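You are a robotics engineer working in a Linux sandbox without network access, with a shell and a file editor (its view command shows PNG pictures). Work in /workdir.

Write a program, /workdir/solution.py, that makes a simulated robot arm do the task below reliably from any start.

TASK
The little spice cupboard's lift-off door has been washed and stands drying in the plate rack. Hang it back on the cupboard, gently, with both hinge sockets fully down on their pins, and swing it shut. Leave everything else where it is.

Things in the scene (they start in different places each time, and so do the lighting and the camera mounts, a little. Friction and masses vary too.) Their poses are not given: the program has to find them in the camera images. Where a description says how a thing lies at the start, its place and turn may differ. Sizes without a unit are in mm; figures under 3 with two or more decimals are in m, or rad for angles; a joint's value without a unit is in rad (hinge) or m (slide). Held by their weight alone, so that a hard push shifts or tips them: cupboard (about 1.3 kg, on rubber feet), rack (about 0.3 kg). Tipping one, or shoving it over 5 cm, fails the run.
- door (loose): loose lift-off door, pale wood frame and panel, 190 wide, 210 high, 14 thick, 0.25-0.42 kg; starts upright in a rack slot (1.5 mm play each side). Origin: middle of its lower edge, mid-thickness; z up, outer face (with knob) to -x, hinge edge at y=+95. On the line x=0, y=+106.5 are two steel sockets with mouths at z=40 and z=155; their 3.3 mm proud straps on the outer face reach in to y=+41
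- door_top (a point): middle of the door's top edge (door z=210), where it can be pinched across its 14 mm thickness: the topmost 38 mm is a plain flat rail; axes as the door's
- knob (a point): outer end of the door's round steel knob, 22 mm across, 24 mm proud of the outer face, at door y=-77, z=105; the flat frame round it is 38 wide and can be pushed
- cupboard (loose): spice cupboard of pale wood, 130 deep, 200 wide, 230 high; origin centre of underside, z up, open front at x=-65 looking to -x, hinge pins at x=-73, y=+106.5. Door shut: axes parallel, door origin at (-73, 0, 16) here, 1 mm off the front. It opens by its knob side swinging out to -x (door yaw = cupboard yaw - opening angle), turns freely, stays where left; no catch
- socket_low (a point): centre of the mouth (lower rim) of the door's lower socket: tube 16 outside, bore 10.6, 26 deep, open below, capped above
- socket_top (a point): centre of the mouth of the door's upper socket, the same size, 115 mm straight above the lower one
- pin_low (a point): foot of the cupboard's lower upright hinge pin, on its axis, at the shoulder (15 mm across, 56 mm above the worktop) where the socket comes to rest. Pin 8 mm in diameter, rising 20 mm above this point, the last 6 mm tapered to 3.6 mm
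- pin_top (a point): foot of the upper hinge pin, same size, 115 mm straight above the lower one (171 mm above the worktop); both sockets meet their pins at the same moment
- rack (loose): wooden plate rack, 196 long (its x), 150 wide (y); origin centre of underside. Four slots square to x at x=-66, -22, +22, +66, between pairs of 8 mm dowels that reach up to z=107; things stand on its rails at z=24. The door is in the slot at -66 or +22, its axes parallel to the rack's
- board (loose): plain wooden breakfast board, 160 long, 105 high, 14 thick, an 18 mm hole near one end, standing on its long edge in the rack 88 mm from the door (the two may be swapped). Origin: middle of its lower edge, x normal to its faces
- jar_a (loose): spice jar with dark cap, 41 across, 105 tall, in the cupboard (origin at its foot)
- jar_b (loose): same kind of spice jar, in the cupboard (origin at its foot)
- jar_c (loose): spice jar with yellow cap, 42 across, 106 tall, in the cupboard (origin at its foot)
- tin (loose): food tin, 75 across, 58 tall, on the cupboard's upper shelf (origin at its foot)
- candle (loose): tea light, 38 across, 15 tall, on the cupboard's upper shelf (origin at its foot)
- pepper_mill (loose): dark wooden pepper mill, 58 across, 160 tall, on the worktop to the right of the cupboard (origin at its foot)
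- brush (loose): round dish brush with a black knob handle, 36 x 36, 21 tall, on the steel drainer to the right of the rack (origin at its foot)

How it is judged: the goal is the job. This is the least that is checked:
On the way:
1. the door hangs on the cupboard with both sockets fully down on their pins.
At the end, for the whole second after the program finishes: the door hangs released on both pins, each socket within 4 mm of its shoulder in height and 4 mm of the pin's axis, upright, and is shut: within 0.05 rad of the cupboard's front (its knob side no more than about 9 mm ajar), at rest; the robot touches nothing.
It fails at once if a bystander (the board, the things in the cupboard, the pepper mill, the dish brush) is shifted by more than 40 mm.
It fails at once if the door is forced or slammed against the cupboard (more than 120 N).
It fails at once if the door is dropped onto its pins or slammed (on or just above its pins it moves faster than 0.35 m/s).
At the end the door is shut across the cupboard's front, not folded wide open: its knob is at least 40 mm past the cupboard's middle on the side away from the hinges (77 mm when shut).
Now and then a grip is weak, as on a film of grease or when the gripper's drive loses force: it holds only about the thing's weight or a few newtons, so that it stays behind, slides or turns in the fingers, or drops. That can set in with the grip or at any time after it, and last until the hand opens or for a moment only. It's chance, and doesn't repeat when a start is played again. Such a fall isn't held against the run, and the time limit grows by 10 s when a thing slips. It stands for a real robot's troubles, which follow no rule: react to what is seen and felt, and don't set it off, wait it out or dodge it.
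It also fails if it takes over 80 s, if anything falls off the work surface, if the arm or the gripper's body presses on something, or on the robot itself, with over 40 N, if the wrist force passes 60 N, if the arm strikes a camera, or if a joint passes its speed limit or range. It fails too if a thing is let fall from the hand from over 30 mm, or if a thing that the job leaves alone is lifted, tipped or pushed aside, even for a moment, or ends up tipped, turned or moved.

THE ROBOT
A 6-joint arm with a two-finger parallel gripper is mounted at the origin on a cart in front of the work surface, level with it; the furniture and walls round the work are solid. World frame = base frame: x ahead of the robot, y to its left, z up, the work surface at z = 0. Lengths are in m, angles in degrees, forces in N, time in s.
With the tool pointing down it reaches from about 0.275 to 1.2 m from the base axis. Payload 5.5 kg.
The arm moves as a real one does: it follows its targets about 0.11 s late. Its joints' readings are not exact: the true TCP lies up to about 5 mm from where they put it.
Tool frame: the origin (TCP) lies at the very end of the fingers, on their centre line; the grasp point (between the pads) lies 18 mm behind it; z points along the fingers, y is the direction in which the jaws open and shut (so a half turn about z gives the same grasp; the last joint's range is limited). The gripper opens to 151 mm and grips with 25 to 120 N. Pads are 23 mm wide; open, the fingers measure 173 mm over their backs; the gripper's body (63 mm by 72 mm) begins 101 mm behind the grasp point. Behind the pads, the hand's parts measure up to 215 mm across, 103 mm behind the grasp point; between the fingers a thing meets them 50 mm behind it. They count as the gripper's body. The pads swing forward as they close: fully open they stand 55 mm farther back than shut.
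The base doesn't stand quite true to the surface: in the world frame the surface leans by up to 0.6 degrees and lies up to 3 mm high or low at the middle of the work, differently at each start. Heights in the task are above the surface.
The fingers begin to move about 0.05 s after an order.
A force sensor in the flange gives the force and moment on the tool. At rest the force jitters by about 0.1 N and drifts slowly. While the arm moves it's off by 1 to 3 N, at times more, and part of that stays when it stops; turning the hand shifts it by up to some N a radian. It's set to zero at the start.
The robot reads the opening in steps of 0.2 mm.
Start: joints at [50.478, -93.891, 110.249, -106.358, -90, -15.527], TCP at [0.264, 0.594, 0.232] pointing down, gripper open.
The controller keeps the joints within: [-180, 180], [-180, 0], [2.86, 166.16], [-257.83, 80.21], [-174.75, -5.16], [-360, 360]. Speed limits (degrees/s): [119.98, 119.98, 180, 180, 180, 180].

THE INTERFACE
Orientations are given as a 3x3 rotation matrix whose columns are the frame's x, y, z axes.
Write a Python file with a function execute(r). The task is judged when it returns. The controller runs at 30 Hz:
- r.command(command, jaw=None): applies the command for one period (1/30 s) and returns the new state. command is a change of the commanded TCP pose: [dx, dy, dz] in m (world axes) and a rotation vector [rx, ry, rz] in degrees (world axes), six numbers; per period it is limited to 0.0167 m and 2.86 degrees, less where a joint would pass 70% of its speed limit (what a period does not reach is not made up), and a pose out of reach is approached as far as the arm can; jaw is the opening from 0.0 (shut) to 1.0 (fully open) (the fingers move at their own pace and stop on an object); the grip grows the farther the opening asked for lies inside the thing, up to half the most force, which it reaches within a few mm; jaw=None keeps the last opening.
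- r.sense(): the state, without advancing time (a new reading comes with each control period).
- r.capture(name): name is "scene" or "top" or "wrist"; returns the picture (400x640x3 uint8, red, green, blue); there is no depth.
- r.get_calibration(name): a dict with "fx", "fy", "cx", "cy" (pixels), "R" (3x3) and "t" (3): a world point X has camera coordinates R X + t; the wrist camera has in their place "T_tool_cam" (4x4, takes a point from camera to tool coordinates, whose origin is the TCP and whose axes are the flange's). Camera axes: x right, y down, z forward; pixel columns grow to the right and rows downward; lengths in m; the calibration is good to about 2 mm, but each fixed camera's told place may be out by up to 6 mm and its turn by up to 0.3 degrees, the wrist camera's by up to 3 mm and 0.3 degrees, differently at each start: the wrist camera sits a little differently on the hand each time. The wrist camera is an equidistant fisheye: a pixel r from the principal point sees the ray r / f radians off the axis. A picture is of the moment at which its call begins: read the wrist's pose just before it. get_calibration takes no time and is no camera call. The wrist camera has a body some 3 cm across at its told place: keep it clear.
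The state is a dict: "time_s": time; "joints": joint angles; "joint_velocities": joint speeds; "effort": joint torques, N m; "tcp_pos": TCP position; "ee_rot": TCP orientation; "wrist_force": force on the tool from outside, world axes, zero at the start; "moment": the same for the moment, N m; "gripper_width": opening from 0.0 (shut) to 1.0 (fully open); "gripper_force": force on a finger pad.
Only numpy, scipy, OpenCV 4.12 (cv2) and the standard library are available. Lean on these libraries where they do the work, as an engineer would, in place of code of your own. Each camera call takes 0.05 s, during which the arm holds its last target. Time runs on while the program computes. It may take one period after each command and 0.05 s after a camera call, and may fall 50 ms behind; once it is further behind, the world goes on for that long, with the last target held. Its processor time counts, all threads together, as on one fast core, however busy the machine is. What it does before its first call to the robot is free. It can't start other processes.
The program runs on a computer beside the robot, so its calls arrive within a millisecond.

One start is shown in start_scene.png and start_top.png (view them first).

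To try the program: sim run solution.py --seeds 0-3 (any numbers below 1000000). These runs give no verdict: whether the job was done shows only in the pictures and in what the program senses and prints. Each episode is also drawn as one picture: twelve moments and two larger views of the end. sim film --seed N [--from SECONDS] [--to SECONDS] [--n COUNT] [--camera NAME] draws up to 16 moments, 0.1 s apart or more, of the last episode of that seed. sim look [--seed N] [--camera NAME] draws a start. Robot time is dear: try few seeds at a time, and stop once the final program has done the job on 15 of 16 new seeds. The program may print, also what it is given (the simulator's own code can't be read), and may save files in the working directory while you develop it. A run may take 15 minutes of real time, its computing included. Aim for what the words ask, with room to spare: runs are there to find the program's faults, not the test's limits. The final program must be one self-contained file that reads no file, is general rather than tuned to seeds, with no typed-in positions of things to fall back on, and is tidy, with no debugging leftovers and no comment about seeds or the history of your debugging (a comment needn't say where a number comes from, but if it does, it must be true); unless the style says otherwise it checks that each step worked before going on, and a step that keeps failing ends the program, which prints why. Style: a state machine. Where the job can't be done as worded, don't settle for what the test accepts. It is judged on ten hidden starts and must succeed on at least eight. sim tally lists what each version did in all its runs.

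View /workdir/start_scene.png

View /workdir/start_top.png

```bash
cd /workdir; ls -la; sim --help; sim run --help; sim look --help; sim film --help; nproc; python3 -c "import scipy,cv2,numpy;print(scipy.__version__,cv2.__version__,numpy.__version__)"; python3 -c "import matplotlib"
```

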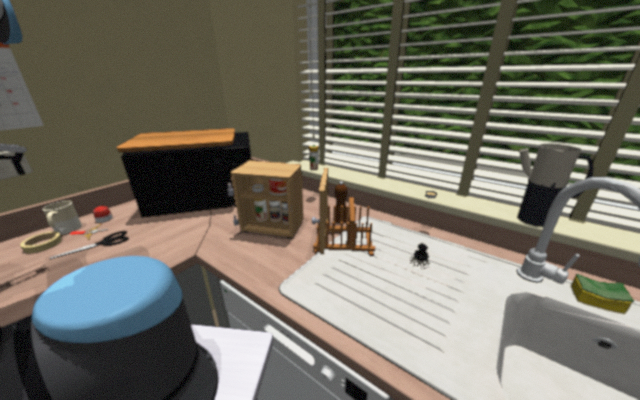

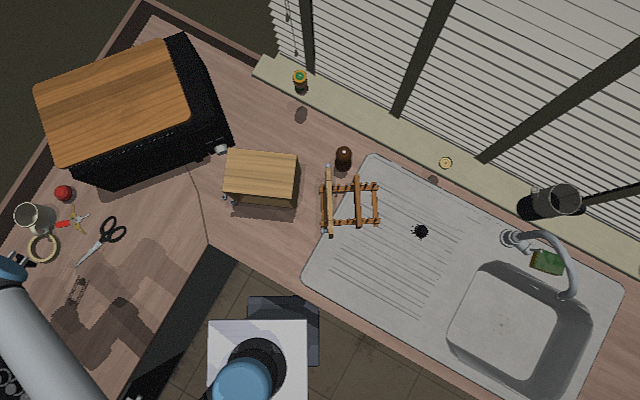

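```text
total 932
drwxr-xr-x  3 agent agent   4096 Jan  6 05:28 .
drwxr-xr-x 23 root  root    4096 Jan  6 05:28 ..
drwxr-xr-x  2 agent agent   4096 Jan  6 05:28 pics
-rw-r--r--  1 agent agent 438798 Jan  1  1970 start_scene.png
-rw-r--r--  1 agent agent 495886 Jan  1  1970 start_top.png
usage: sim [-h] {run,look,film,tally} ...

positional arguments:
  {run,look,film,tally}

options:
  -h, --help            show this help message and exit
usage: sim run [-h] [--seeds SEEDS] [--film] program

positional arguments:
  program

options:
  -h, --help     show this help message and exit
  --seeds SEEDS
  --film
usage: sim look [-h] [--seed SEED] [--camera CAMERA]

options:
  -h, --help       show this help message and exit
  --seed SEED
  --camera CAMERA
usage: sim film [-h] [--seed SEED] [--from START] [--to STOP] [--n N]
                [--camera CAMERA]

options:
  -h, --help       show this help message and exit
  --seed SEED
  --from START
  --to STOP
  --n N
  --camera CAMERA
4
1.16.1 4.12.0 2.3.5
Traceback (most recent call last):
  File "<string>", line 1, in <module>
    import matplotlib
ModuleNotFoundError: No module named 'matplotlib'
```

```bash
cd /workdir; for s in 0 1 2 3 4 5; do sim look --seed $s --camera top; done; sim look --seed 0 --camera wrist; sim look --seed 0; ls pics; sim tally
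```

```text
picture: /workdir/pics/look_1.png
picture: /workdir/pics/look_2.png
picture: /workdir/pics/look_3.png
picture: /workdir/pics/look_4.png
picture: /workdir/pics/look_5.png
picture: /workdir/pics/look_6.png
picture: /workdir/pics/look_7.png
picture: /workdir/pics/look_8.png
look_1.png
look_2.png
look_3.png
look_4.png
look_5.png
look_6.png
look_7.png
look_8.png
no runs yet
```

```bash
cd /workdir; python3 -c "
import cv2,numpy as np
ims=[cv2.imread(f'pics/look_{i}.png') for i in range(1,9)]
print([i.shape for i in ims])
c=[cv2.resize(i[90:310,170:470],None,fx=2,fy=2,interpolation=cv2.INTER_CUBIC) for i in ims[:6]]
cv2.imwrite('m.png',np.vstack([np.hstack(c[:3]),np.hstack(c[3:])]))
"
```

View /workdir/m.png

View /workdir/pics/look_7.png

```text
[(400, 640, 3), (400, 640, 3), (400, 640, 3), (400, 640, 3), (400, 640, 3), (400, 640, 3), (400, 640, 3), (400, 640, 3)]
```

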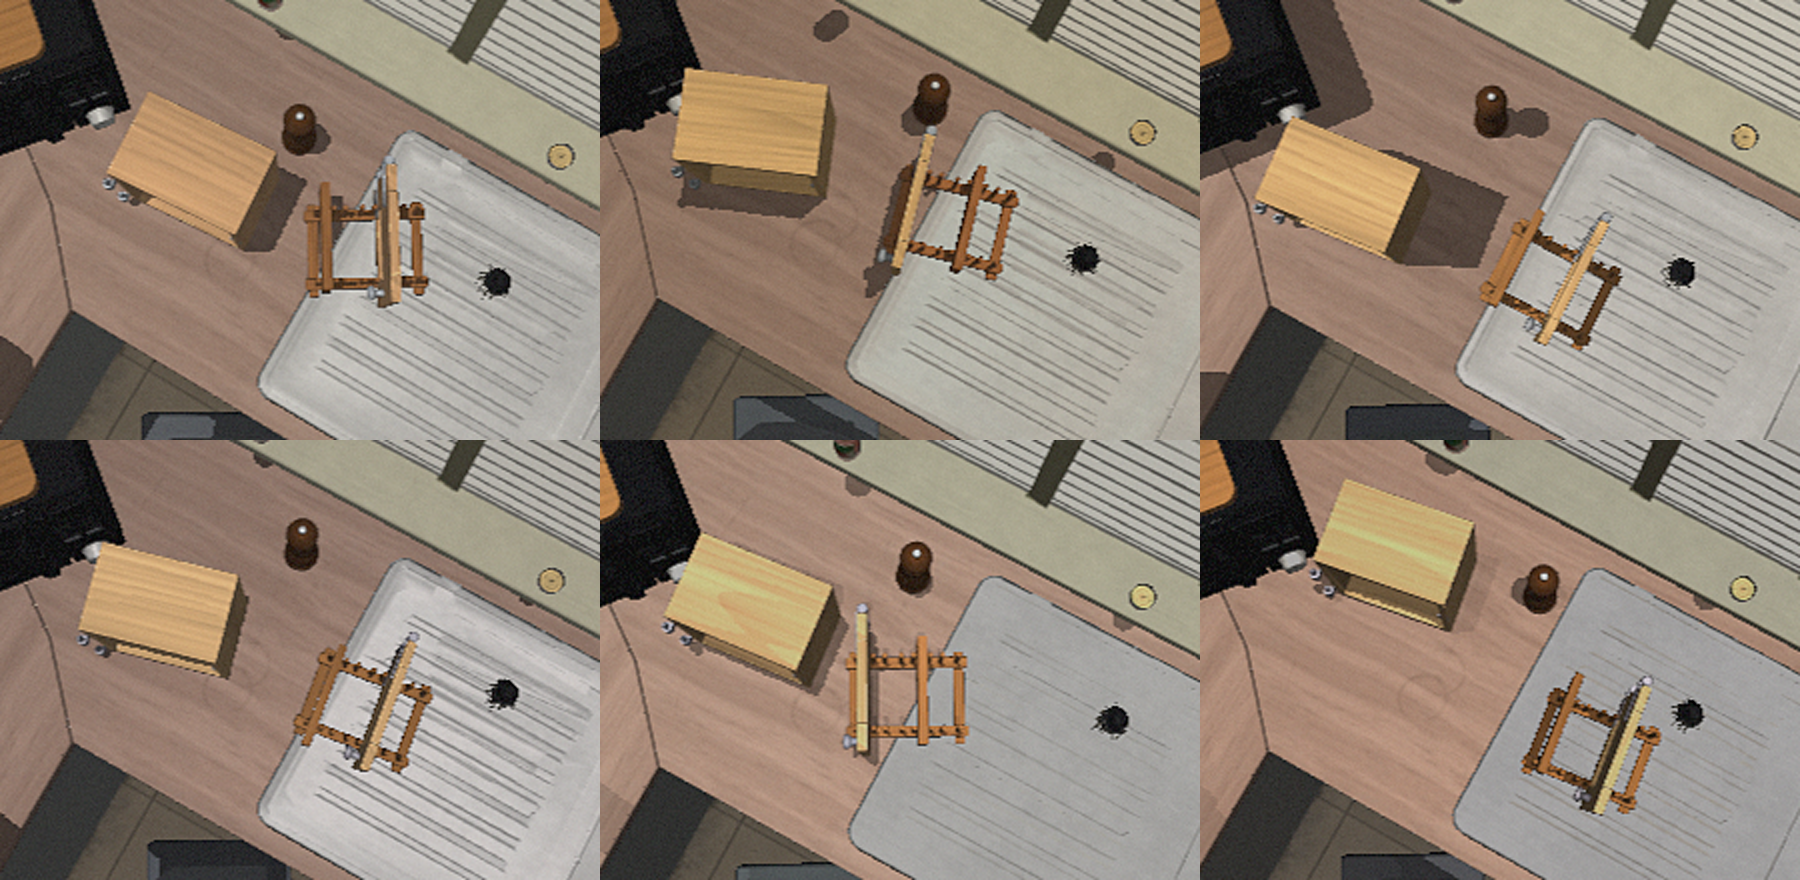

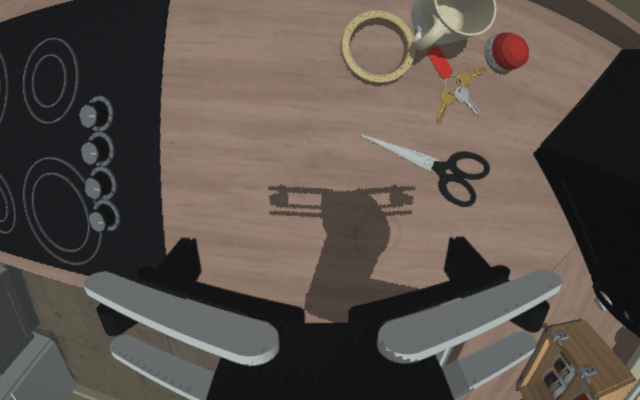

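```bash
cd /workdir; mkdir -p dev data; cat > dev/p0.py <<'E'
import numpy as np, pickle, cv2, os, time
def execute(r):
    np.set_printoptions(precision=4,suppress=True)
    s=r.sense(); print(s)
    d={'s':s}
    for n in ('scene','top','wrist'):
        c=r.get_calibration(n); print(n,c)
        d[n]=(c,r.capture(n))
    print(os.getcwd())
    pickle.dump(d,open('/workdir/data/p0_%d.pkl'%int(time.time()*10),'wb'))
E
sim run dev/p0.py --seeds 0; ls data pics
```

```text
seed 0: ran (1.45 s)
  peaks (forces smoothed over 0.04 s; joint_speed as a share of its limit): {'wrist_N': 0.04, 'joint_speed': 0.0}
  printed:
    {'time_s': 0.0, 'joints': array([  50.4774,  -93.8907,  110.2489, -106.3581,  -90.0001,  -15.5277]), 'joint_velocities': array([ 0.0973, -0.047 , -0.1736, -0.0859, -0.1307, -0.001 ]), 'effort': array([ -0.0044, -40.7106, -47.1045,  -4.5148,  -0.0023,   0.0063]), 'tcp_pos': array([0.2643, 0.5938, 0.232 ]), 'ee_rot': array([[ 0.4067,  0.9136,  0.    ],
           [ 0.9136, -0.4067, -0.    ],
           [-0.    ,  0.    , -1.    ]]), 'wrist_force': array([0., 0., 0.]), 'moment': array([-0.0001, -0.0009,  0.0005]), 'gripper_force': 0.0, 'gripper_width': 0.9994827586206897}
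    scene {'fx': 265.408964324082, 'fy': 265.408964324082, 'cx': 318.00953018735584, 'cy': 196.15212989580795, 'R': array([[ 0.1067, -0.9937, -0.0347],
           [-0.4209, -0.0136, -0.907 ],
           [ 0.9008,  0.1114, -0.4197]]), 't': array([-0.2771,  0.3487,  0.4638])}
    top {'fx': 449.5721530839527, 'fy': 449.5721530839527, 'cx': 317.05280672337557, 'cy': 197.41499197787473, 'R': array([[ 0.0026, -1.    , -0.0035],
           [-0.9904, -0.0021, -0.1386],
           [ 0.1386,  0.0038, -0.9903]]), 't': array([-0.197 ,  0.5489,  1.3964])}
    wrist {'fx': 327.41941067963563, 'fy': 327.41941067963563, 'cx': 318.4001915076603, 'cy': 203.2754483483557, 'T_tool_cam': array([[ 0.0006, -0.9419, -0.336 ,  0.0905],
           [ 1.    ,  0.0004,  0.0008, -0.0006],
           [-0.0006, -0.336 ,  0.9419, -0.2229],
           [ 0.    ,  0.    ,  0.    ,  1.    ]])}
    /workdir
1 run
data:
p0_17992134046.pkl

pics:
look_1.png
look_2.png
look_3.png
look_4.png
look_5.png
look_6.png
look_7.png
look_8.png
```

```bash
cd /workdir; for s in 6 7 8 9 10 11 12 13 14 15 16 17; do sim look --seed $s --camera top >/dev/null; done; python3 -c "
import cv2,numpy as np,pickle,glob
d=pickle.load(open(glob.glob('data/p0*')[0],'rb'))
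c=d['top'][0]
ids=list(range(1,7))+list(range(9,21))
# rectified at z=.23, 2mm/px, x up y left
xs=np.arange(0.9,0.3,-0.002); ys=np.arange(0.3,-0.5,-0.002)
X,Y=np.meshgrid(xs,ys,indexing='ij'); P=np.stack([X,Y,0*X+.23],-1)@c['R'].T+c['t']
u=(c['fx']*P[...,0]/P[...,2]+c['cx']).astype('f4');v=(c['fy']*P[...,1]/P[...,2]+c['cy']).astype('f4')
o=[cv2.remap(cv2.imread(f'pics/look_{i}.png'),u,v,cv2.INTER_CUBIC) for i in ids[6:]]
cv2.imwrite('m.png',np.vstack([np.hstack(o[i:i+4]) for i in (0,4,8)]))
"
```

View /workdir/m.png

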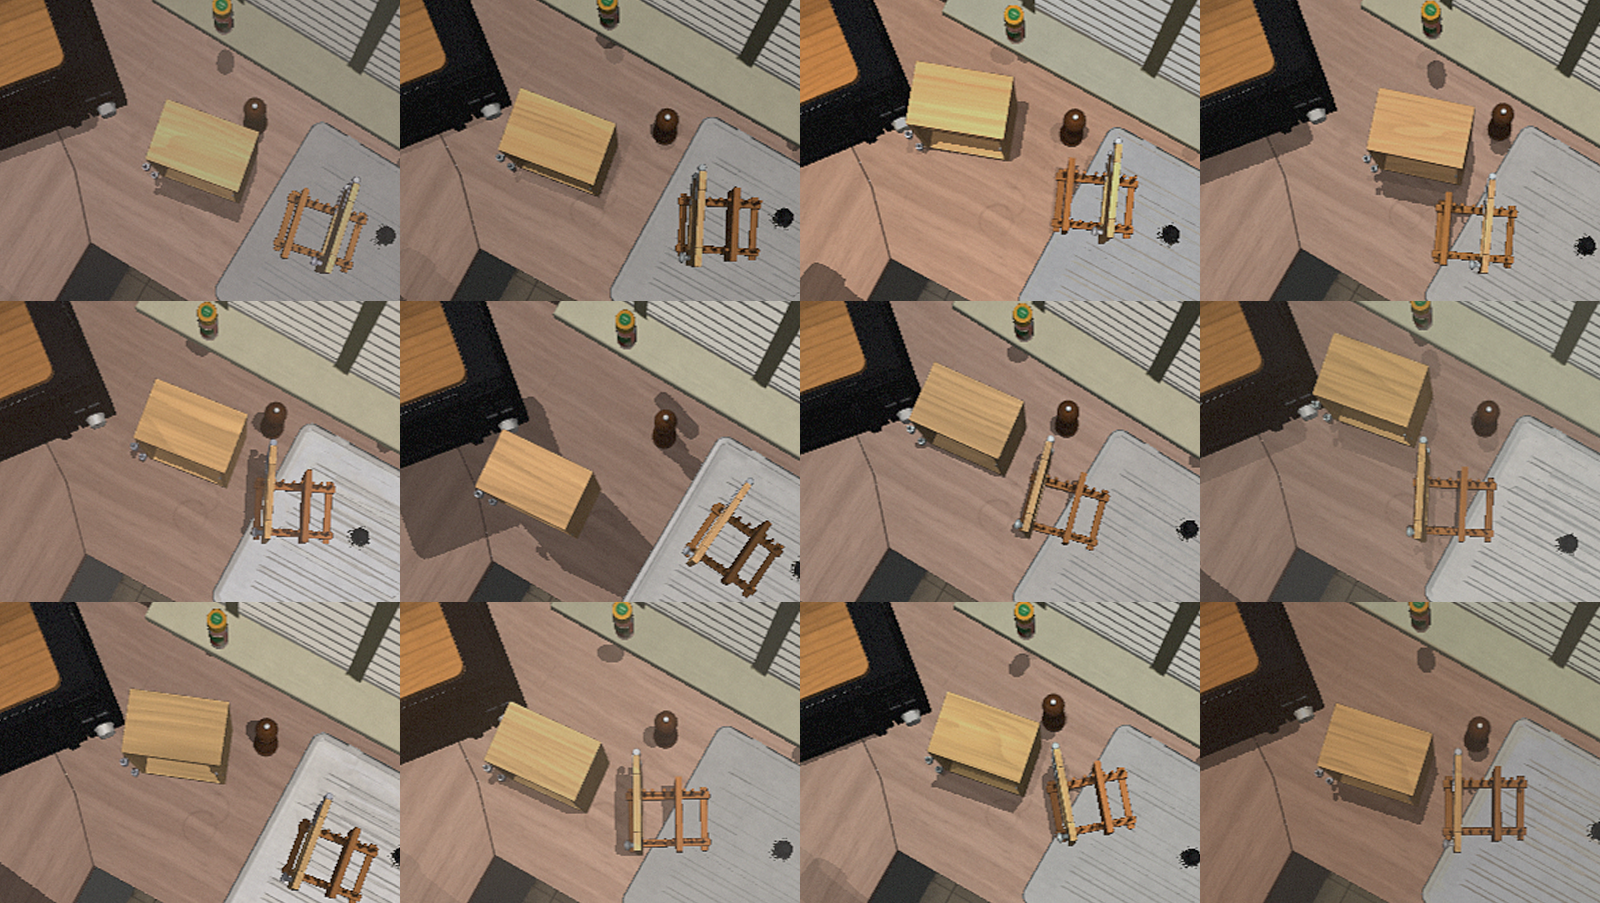

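```bash
cd /workdir; cat > dev/coarse.py <<'E'
import numpy as np, cv2
def pale_wood(img):
    f = np.log(cv2.GaussianBlur(img.astype(np.float32), (0, 0), 0.7) + 4.0)
    yellow, red = f[..., 1] - f[..., 2], f[..., 0] - f[..., 1]
    return (np.clip((yellow - 0.25) / 0.1, 0, 1) * np.clip((0.36 - red) / 0.08, 0, 1)
            * np.clip((red - 0.02) / 0.05, 0, 1) * np.clip((f[..., 1] - 4.1) / 0.4, 0, 1))
RES=0.003
def rectify(score, c, z):
    xs=np.arange(0.25,0.95,RES); ys=np.arange(-0.6,0.35,RES)
    X,Y=np.meshgrid(xs,ys,indexing='ij'); P=np.stack([X,Y,0*X+z],-1)@c['R'].T+c['t']
    u=(c['fx']*P[...,0]/P[...,2]+c['cx']).astype('f4');v=(c['fy']*P[...,1]/P[...,2]+c['cy']).astype('f4')
    return cv2.remap(score,u,v,cv2.INTER_LINEAR),xs,ys
def find_rect(m,xs,ys,sx,sy,rim,yaws):
    n=int((np.hypot(sx,sy)/2+rim)/RES)+1
    g=np.arange(-n,n+1)*RES; X,Y=np.meshgrid(g,g,indexing='ij')
    best=(-9,)
    for a in yaws:
        u=X*np.cos(a)+Y*np.sin(a); v=-X*np.sin(a)+Y*np.cos(a)
        d=np.maximum(abs(u)-sx/2,abs(v)-sy/2)
        ins=np.clip(.5-d/RES,0,1); out=np.clip(.5-(d-rim)/RES,0,1)-ins
        k=(ins/ins.sum()-out/out.sum()).astype('f4')
        s=cv2.filter2D(m,-1,k,borderType=cv2.BORDER_CONSTANT)
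        i,j=np.unravel_index(s.argmax(),s.shape)
        if s[i,j]>best[0]: best=(float(s[i,j]),xs[i],ys[j],a)
    return best
def coarse(img,c):
    m,xs,ys=rectify(pale_wood(img),c,0.232)
    cup=find_rect(m,xs,ys,.13,.2,.012,np.radians(np.arange(-90,90,3)))
    X,Y=np.meshgrid(xs-cup[1],ys-cup[2],indexing='ij'); a=cup[3]
    m=m*((abs(X*np.cos(a)+Y*np.sin(a)+.02)>.1)|(abs(-X*np.sin(a)+Y*np.cos(a))>.115))
    door=find_rect(m.astype('f4'),xs,ys,.014,.19,.015,np.radians(np.arange(-180,0,2)))
    return cup,door,m
E
cat > dev/t1.py <<'E'
import sys; sys.path.insert(0,'dev')
from coarse import *; import pickle,glob,time
d=pickle.load(open(glob.glob('data/p0*')[0],'rb')); c=d['top'][0]
o=[]
for i in list(range(1,7))+list(range(9,21)):
    im=cv2.imread(f'pics/look_{i}.png')[...,::-1]
    t=time.time(); cup,door,_=coarse(im,c); print(i,np.round(cup,3),np.round(door,3),time.time()-t)
    m,xs,ys=rectify(pale_wood(im),c,.232); v=cv2.cvtColor((m*255).astype('u1'),cv2.COLOR_GRAY2BGR)
    for r,s in ((cup,(.13,.2)),(door,(.014,.19))):
        a=r[3];R=np.array([[np.cos(a),-np.sin(a)],[np.sin(a),np.cos(a)]])
        p=(np.array([[1,1],[1,-1],[-1,-1],[-1,1]])*s/2)@R.T+r[1:3]
        cv2.polylines(v,[np.round((p-[xs[0],ys[0]])/RES)[:,::-1].astype('i4')],True,(0,0,255))
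    o.append(v[::-1,::-1])
cv2.imwrite('m.png',np.vstack([np.hstack(o[i:i+6]) for i in (0,6,12)]))
E
python3 dev/t1.py
```

View /workdir/m.png

```text
1 [ 0.522  0.595 -0.054 -0.471] [ 0.469  0.499 -0.33  -1.571] 0.4341580867767334
2 [ 0.621  0.655  0.006 -0.105] [ 0.849  0.544 -0.222 -1.815] 0.42357826232910156
3 [ 0.888  0.565  0.021 -0.419] [ 0.796  0.433 -0.303 -2.059] 0.41084957122802734
4 [ 0.612  0.598 -0.009 -0.209] [ 0.567  0.454 -0.324 -1.955] 0.40213632583618164
5 [ 0.725  0.598  0.006 -0.367] [ 0.765  0.484 -0.15  -1.571] 0.4026906490325928
6 [ 0.717  0.682 -0.054 -0.367] [ 0.706  0.394 -0.369 -1.955] 0.4117302894592285
9 [ 0.529  0.61  -0.105 -0.314] [ 0.295  0.445 -0.384 -1.885] 0.43549680709838867
10 [ 0.809  0.628 -0.015 -0.367] [ 0.781  0.463 -0.3   -1.641] 0.431882381439209
11 [ 0.739  0.7   -0.018 -0.157] [ 0.362  0.529 -0.318 -1.815] 0.41571545600891113
12 [ 0.774  0.643 -0.141 -0.209] [ 0.747  0.451 -0.276 -1.676] 0.43218398094177246
13 [ 0.768  0.649 -0.081 -0.367] [ 0.708  0.52  -0.24  -1.641] 0.4388458728790283
14 [ 0.878  0.541  0.033 -0.471] [ 0.766  0.454 -0.339 -2.199] 0.4363722801208496
15 [ 0.704  0.679 -0.033 -0.419] [ 0.672  0.529 -0.174 -1.85 ] 0.4430201053619385
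16 [ 0.746  0.742 -0.042 -0.314] [ 0.756  0.52  -0.138 -1.641] 0.4470853805541992
17 [ 0.666  0.649 -0.051 -0.105] [ 0.783  0.415 -0.321 -1.955] 0.4446442127227783
18 [ 0.77   0.601  0.015 -0.419] [ 0.606  0.499 -0.174 -1.571] 0.43778276443481445
19 [ 0.812  0.631 -0.066 -0.314] [ 0.809  0.517 -0.228 -1.396] 0.4505162239074707
20 [ 0.702  0.607 -0.048 -0.314] [ 0.788  0.496 -0.216 -1.571] 0.4462406635284424
```

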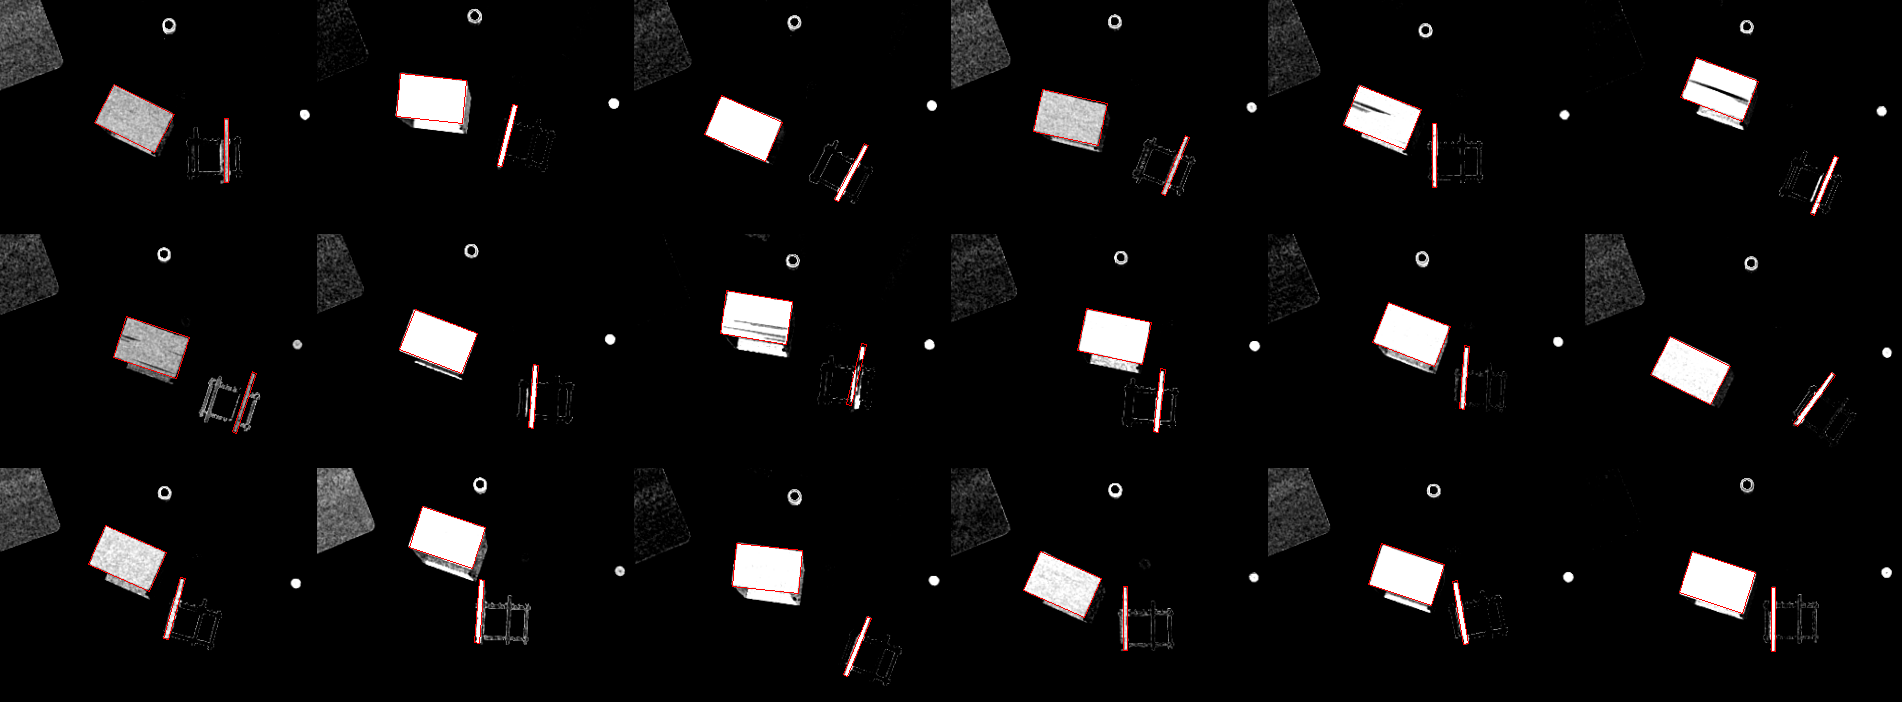

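```bash
cd /workdir; cat dev/coarse.py > dev/p1.py; cat >> dev/p1.py <<'E'
import pickle,time
from scipy.spatial.transform import Rotation as Rot
def Rz(a): return Rot.from_euler('z',a).as_matrix()
def down(yaw,pitch=0,roll=0): return Rz(yaw)@Rot.from_euler('y',-pitch).as_matrix()@Rot.from_euler('x',roll).as_matrix()@np.diag([1.,-1,-1])
def execute(r):
    s=r.sense(); st={'p':s['tcp_pos'].copy(),'R':s['ee_rot'].copy()}
    cal={n:r.get_calibration(n) for n in('top','scene','wrist')}
    D={'cal':cal,'views':[],'log':[]}
    def snap(tag,names=('wrist',)):
        for n in names:
            s=r.sense(); D['views'].append((tag,n,s,r.capture(n)))
    def move(p,R,jaw=None):
        p0,R0=st['p'],st['R']; w=Rot.from_matrix(R@R0.T).as_rotvec()
        T=max(np.linalg.norm(p-p0)/.4,np.linalg.norm(w)/1.2,.3)*1.57; n=int(T*30)+1; u0=0
        for i in range(1,n+1):
            u=.5-.5*np.cos(np.pi*i/n); s=r.command(np.r_[(p-p0)*(u-u0),np.degrees(w)*(u-u0)],jaw); u0=u; D['log'].append(s)
        for i in range(12): s=r.command(np.zeros(6)); D['log'].append(s)
        st['p'],st['R']=p,R
        print(round(s['time_s'],2),np.round((s['tcp_pos']-p)*1e3,2),np.round(Rot.from_matrix(s['ee_rot']@R.T).as_rotvec(degrees=True),3),np.round(s['wrist_force'],2),np.round(s['joints']))
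    snap('start',('top','scene','wrist'))
    cup,door,_=coarse(D['views'][0][3],cal['top']); D['cup']=cup;D['door']=door; print(cup,door)
    C=lambda *v: np.r_[cup[1:3],0]+Rz(cup[3])@v
    O=lambda *v: np.r_[door[1:3],0.024]+Rz(door[3])@v
    move(np.r_[st['p'][:2],.33],st['R'])
    move(C(-.16,.10,.29),down(cup[3]+1.1)); snap('c0')
    move(C(-.14,.06,.27),down(cup[3],.5)); snap('c1')
    move(C(-.22,.07,.27),down(cup[3]+.6)); snap('c2',('wrist','scene','top'))
    move(O(-.11,0,.28),down(door[3]+np.pi/2)); snap('d0')
    move(O(0,0,.27),down(door[3]+np.pi/2),jaw=.35); snap('d1',('wrist','scene','top'))
    pickle.dump(D,open('/workdir/data/p1_%d.pkl'%int(time.time()*10),'wb'))
E
sim run dev/p1.py --seeds 0-2; python3 -c "
import pickle,glob,cv2,numpy as np
D=pickle.load(open(sorted(glob.glob('data/p1*'))[0],'rb'))
v=[x[3][...,::-1] for x in D['views'][3:]]
cv2.imwrite('m.png',np.vstack([np.hstack(v[i:i+3]) for i in (0,3,6)]))"
```

View /workdir/m.png

```text
seed 0: ran (11.78 s, 0.38 s of it while the program computed)
  peaks (forces smoothed over 0.04 s; joint_speed as a share of its limit): {'wrist_N': 3.13, 'joint_speed': 0.39}
  printed:
    (0.5218151211738586, np.float64(0.5950000000000003), np.float64(-0.05399999999999949), np.float64(-0.47123889803846897)) (0.46943795680999756, np.float64(0.4990000000000002), np.float64(-0.32999999999999974), np.float64(-1.5707963267948966))
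    1.43 [0.01 0.01 0.01] [ 0.002 -0.001 -0.   ] [-0.01 -0.02 -0.1 ] [ 50. -96. 102. -96. -90. -16.]
    3.97 [ 0.01 -0.    0.01] [ 0.    -0.001 -0.002] [ 3.93 -1.69 -0.33] [  -8. -110.  117.  -97.  -90.  -44.]
    6.02 [0.   0.01 0.01] [-0.    -0.     0.001] [  6.48 -10.13   4.2 ] [  -4. -125.  137. -129. -101.   20.]
    7.5 [ 0.01  0.   -0.  ] [-0.    -0.001 -0.001] [ 7.07 -5.88 -0.2 ] [  -9. -117.  123.  -96.  -90.  -16.]
    9.38 [ 0. -0. -0.] [ 0.     0.    -0.001] [ 7.04 -6.2  -0.09] [ -42. -106.  113.  -97.  -90.  -42.]
    10.33 [-0.   -0.01 -0.01] [ 0.001  0.001 -0.003] [ 7.24 -6.2  -0.06] [ -50. -100.  110.  -99.  -90.  -50.]
seed 1: ran (11.42 s, 0.36 s of it while the program computed)
  peaks (forces smoothed over 0.04 s; joint_speed as a share of its limit): {'wrist_N': 3.1, 'joint_speed': 0.4}
  printed:
    (0.6523900032043457, np.float64(0.6250000000000003), np.float64(-0.014999999999999458), np.float64(-0.15707963267948966)) (0.8583254218101501, np.float64(0.5140000000000002), np.float64(-0.23699999999999966), np.float64(-1.8500490071139892))
    1.41 [0. 0. 0.] [ 0. -0.  0.] [ 0.21  0.31 -0.  ] [ 50. -96. 102. -96. -90. -16.]
    3.91 [ 0.   -0.01  0.  ] [-0.    -0.    -0.001] [-1.09 -0.16 -0.08] [  -8. -111.  118.  -96.  -90.  -62.]
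    5.96 [-0.    0.01 -0.  ] [0.    0.    0.001] [-9.16  0.66 -1.72] [ -15. -131.  139. -127.  -87.   -6.]
    7.44 [0.   0.   0.04] [-0.001 -0.005 -0.   ] [-4.06 -1.31  0.13] [ -12. -119.  124.  -95.  -90.  -37.]
    9.03 [ 0.   -0.01 -0.01] [ 0.001  0.001 -0.   ] [-7.87  1.03 -0.02] [ -32. -105.  112.  -97.  -90.  -16.]
    9.97 [-0.   -0.02 -0.01] [ 0.001  0.001 -0.003] [-7.98  1.01  0.05] [ -43. -104.  112.  -98.  -90.  -27.]
seed 2: ran (11.7 s, 0.37 s of it while the program computed)
  peaks (forces smoothed over 0.04 s; joint_speed as a share of its limit): {'wrist_N': 3.1, 'joint_speed': 0.4}
  printed:
    (0.830963134765625, np.float64(0.5560000000000003), np.float64(0.012000000000000566), np.float64(-0.4188790204786391)) (0.7989353537559509, np.float64(0.41200000000000014), np.float64(-0.3149999999999997), np.float64(-2.0943951023931953))
    1.42 [0.01 0.01 0.01] [ 0.002 -0.001  0.   ] [ 0.28 -0.   -0.16] [ 50. -96. 102. -96. -90. -16.]
    3.65 [ 0.01 -0.01  0.  ] [-0.    -0.    -0.001] [-0.5  -0.84  0.  ] [  -1. -113.  119.  -96.  -90.  -40.]
    5.7 [ 0.  0. -0.] [-0.     0.     0.001] [-3.42 -0.7   0.28] [   6. -128.  137. -125. -104.   26.]
    7.18 [ 0.01 -0.    0.  ] [-0.    -0.    -0.001] [-1.7  -1.43  0.25] [  -1. -120.  124.  -94.  -90.  -12.]
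    9.3 [ 0.   -0.01 -0.  ] [ 0.     0.    -0.001] [-3.26 -0.82 -0.09] [ -45. -109.  115.  -96.  -90.  -15.]
    10.25 [-0.   -0.02  0.01] [-0.    -0.    -0.003] [-2.88 -0.95 -0.19] [ -57. -109.  116.  -97.  -90.  -27.]
seed 0 drawn, picture: /workdir/pics/film_4_0.png
seed 1 drawn, picture: /workdir/pics/film_4_1.png
seed 2 drawn, picture: /workdir/pics/film_4_2.png
3 run
```

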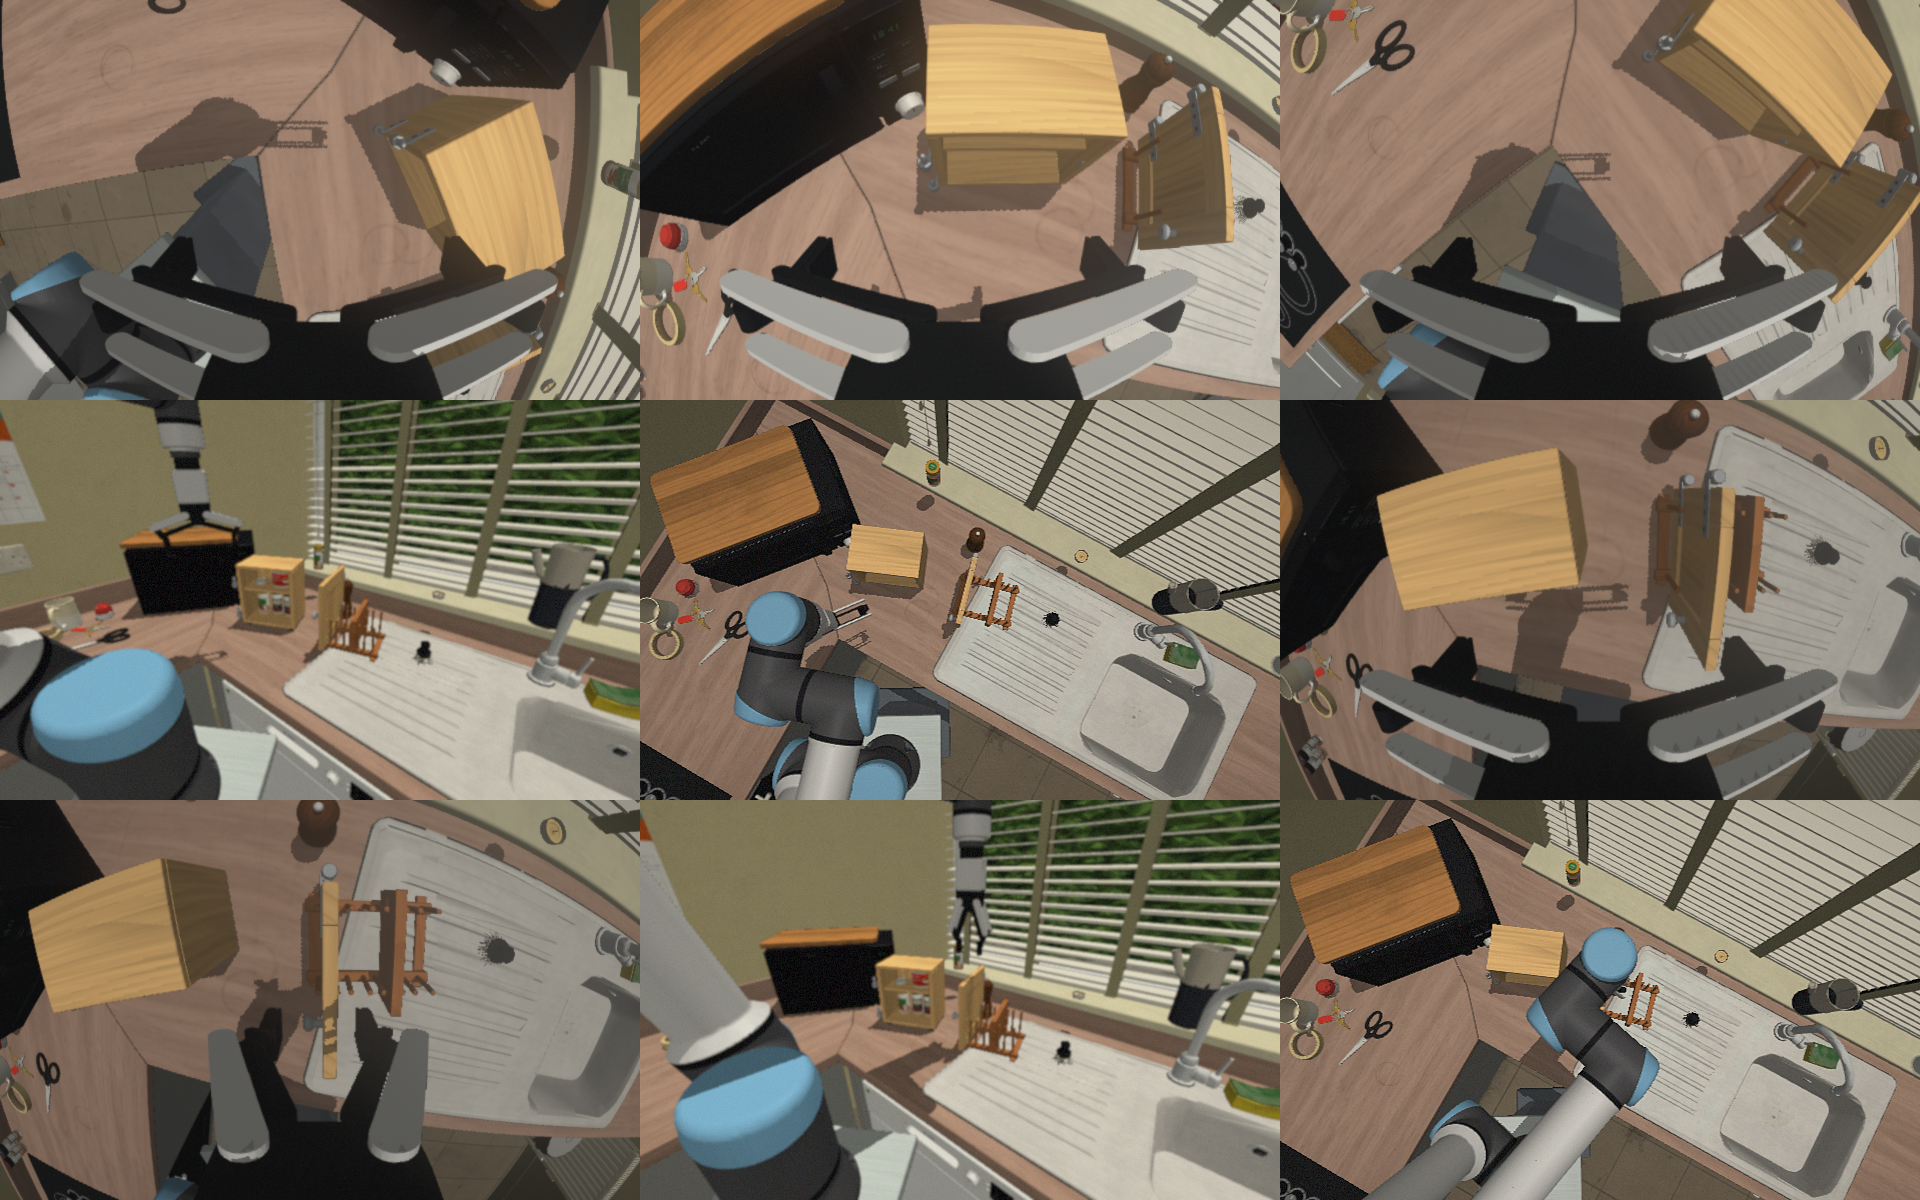

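```bash
cd /workdir; python3 -c "
import pickle,glob,cv2,numpy as np
D=pickle.load(open(sorted(glob.glob('data/p1*'))[0],'rb'))
v=[x[3][...,::-1] for x in D['views'][3:]]
def z(i,x,y,w=100,h=100): return cv2.resize(v[i][y:y+h,x:x+w],(600,600),interpolation=cv2.INTER_CUBIC)
cv2.imwrite('m.png',np.vstack([np.hstack([z(0,360,90),z(1,245,110),z(2,340,0)]),np.hstack([z(1,460,75,190-10,180),z(5,330,60,220,220),z(6,280,50)])]))"
```

View /workdir/m.png

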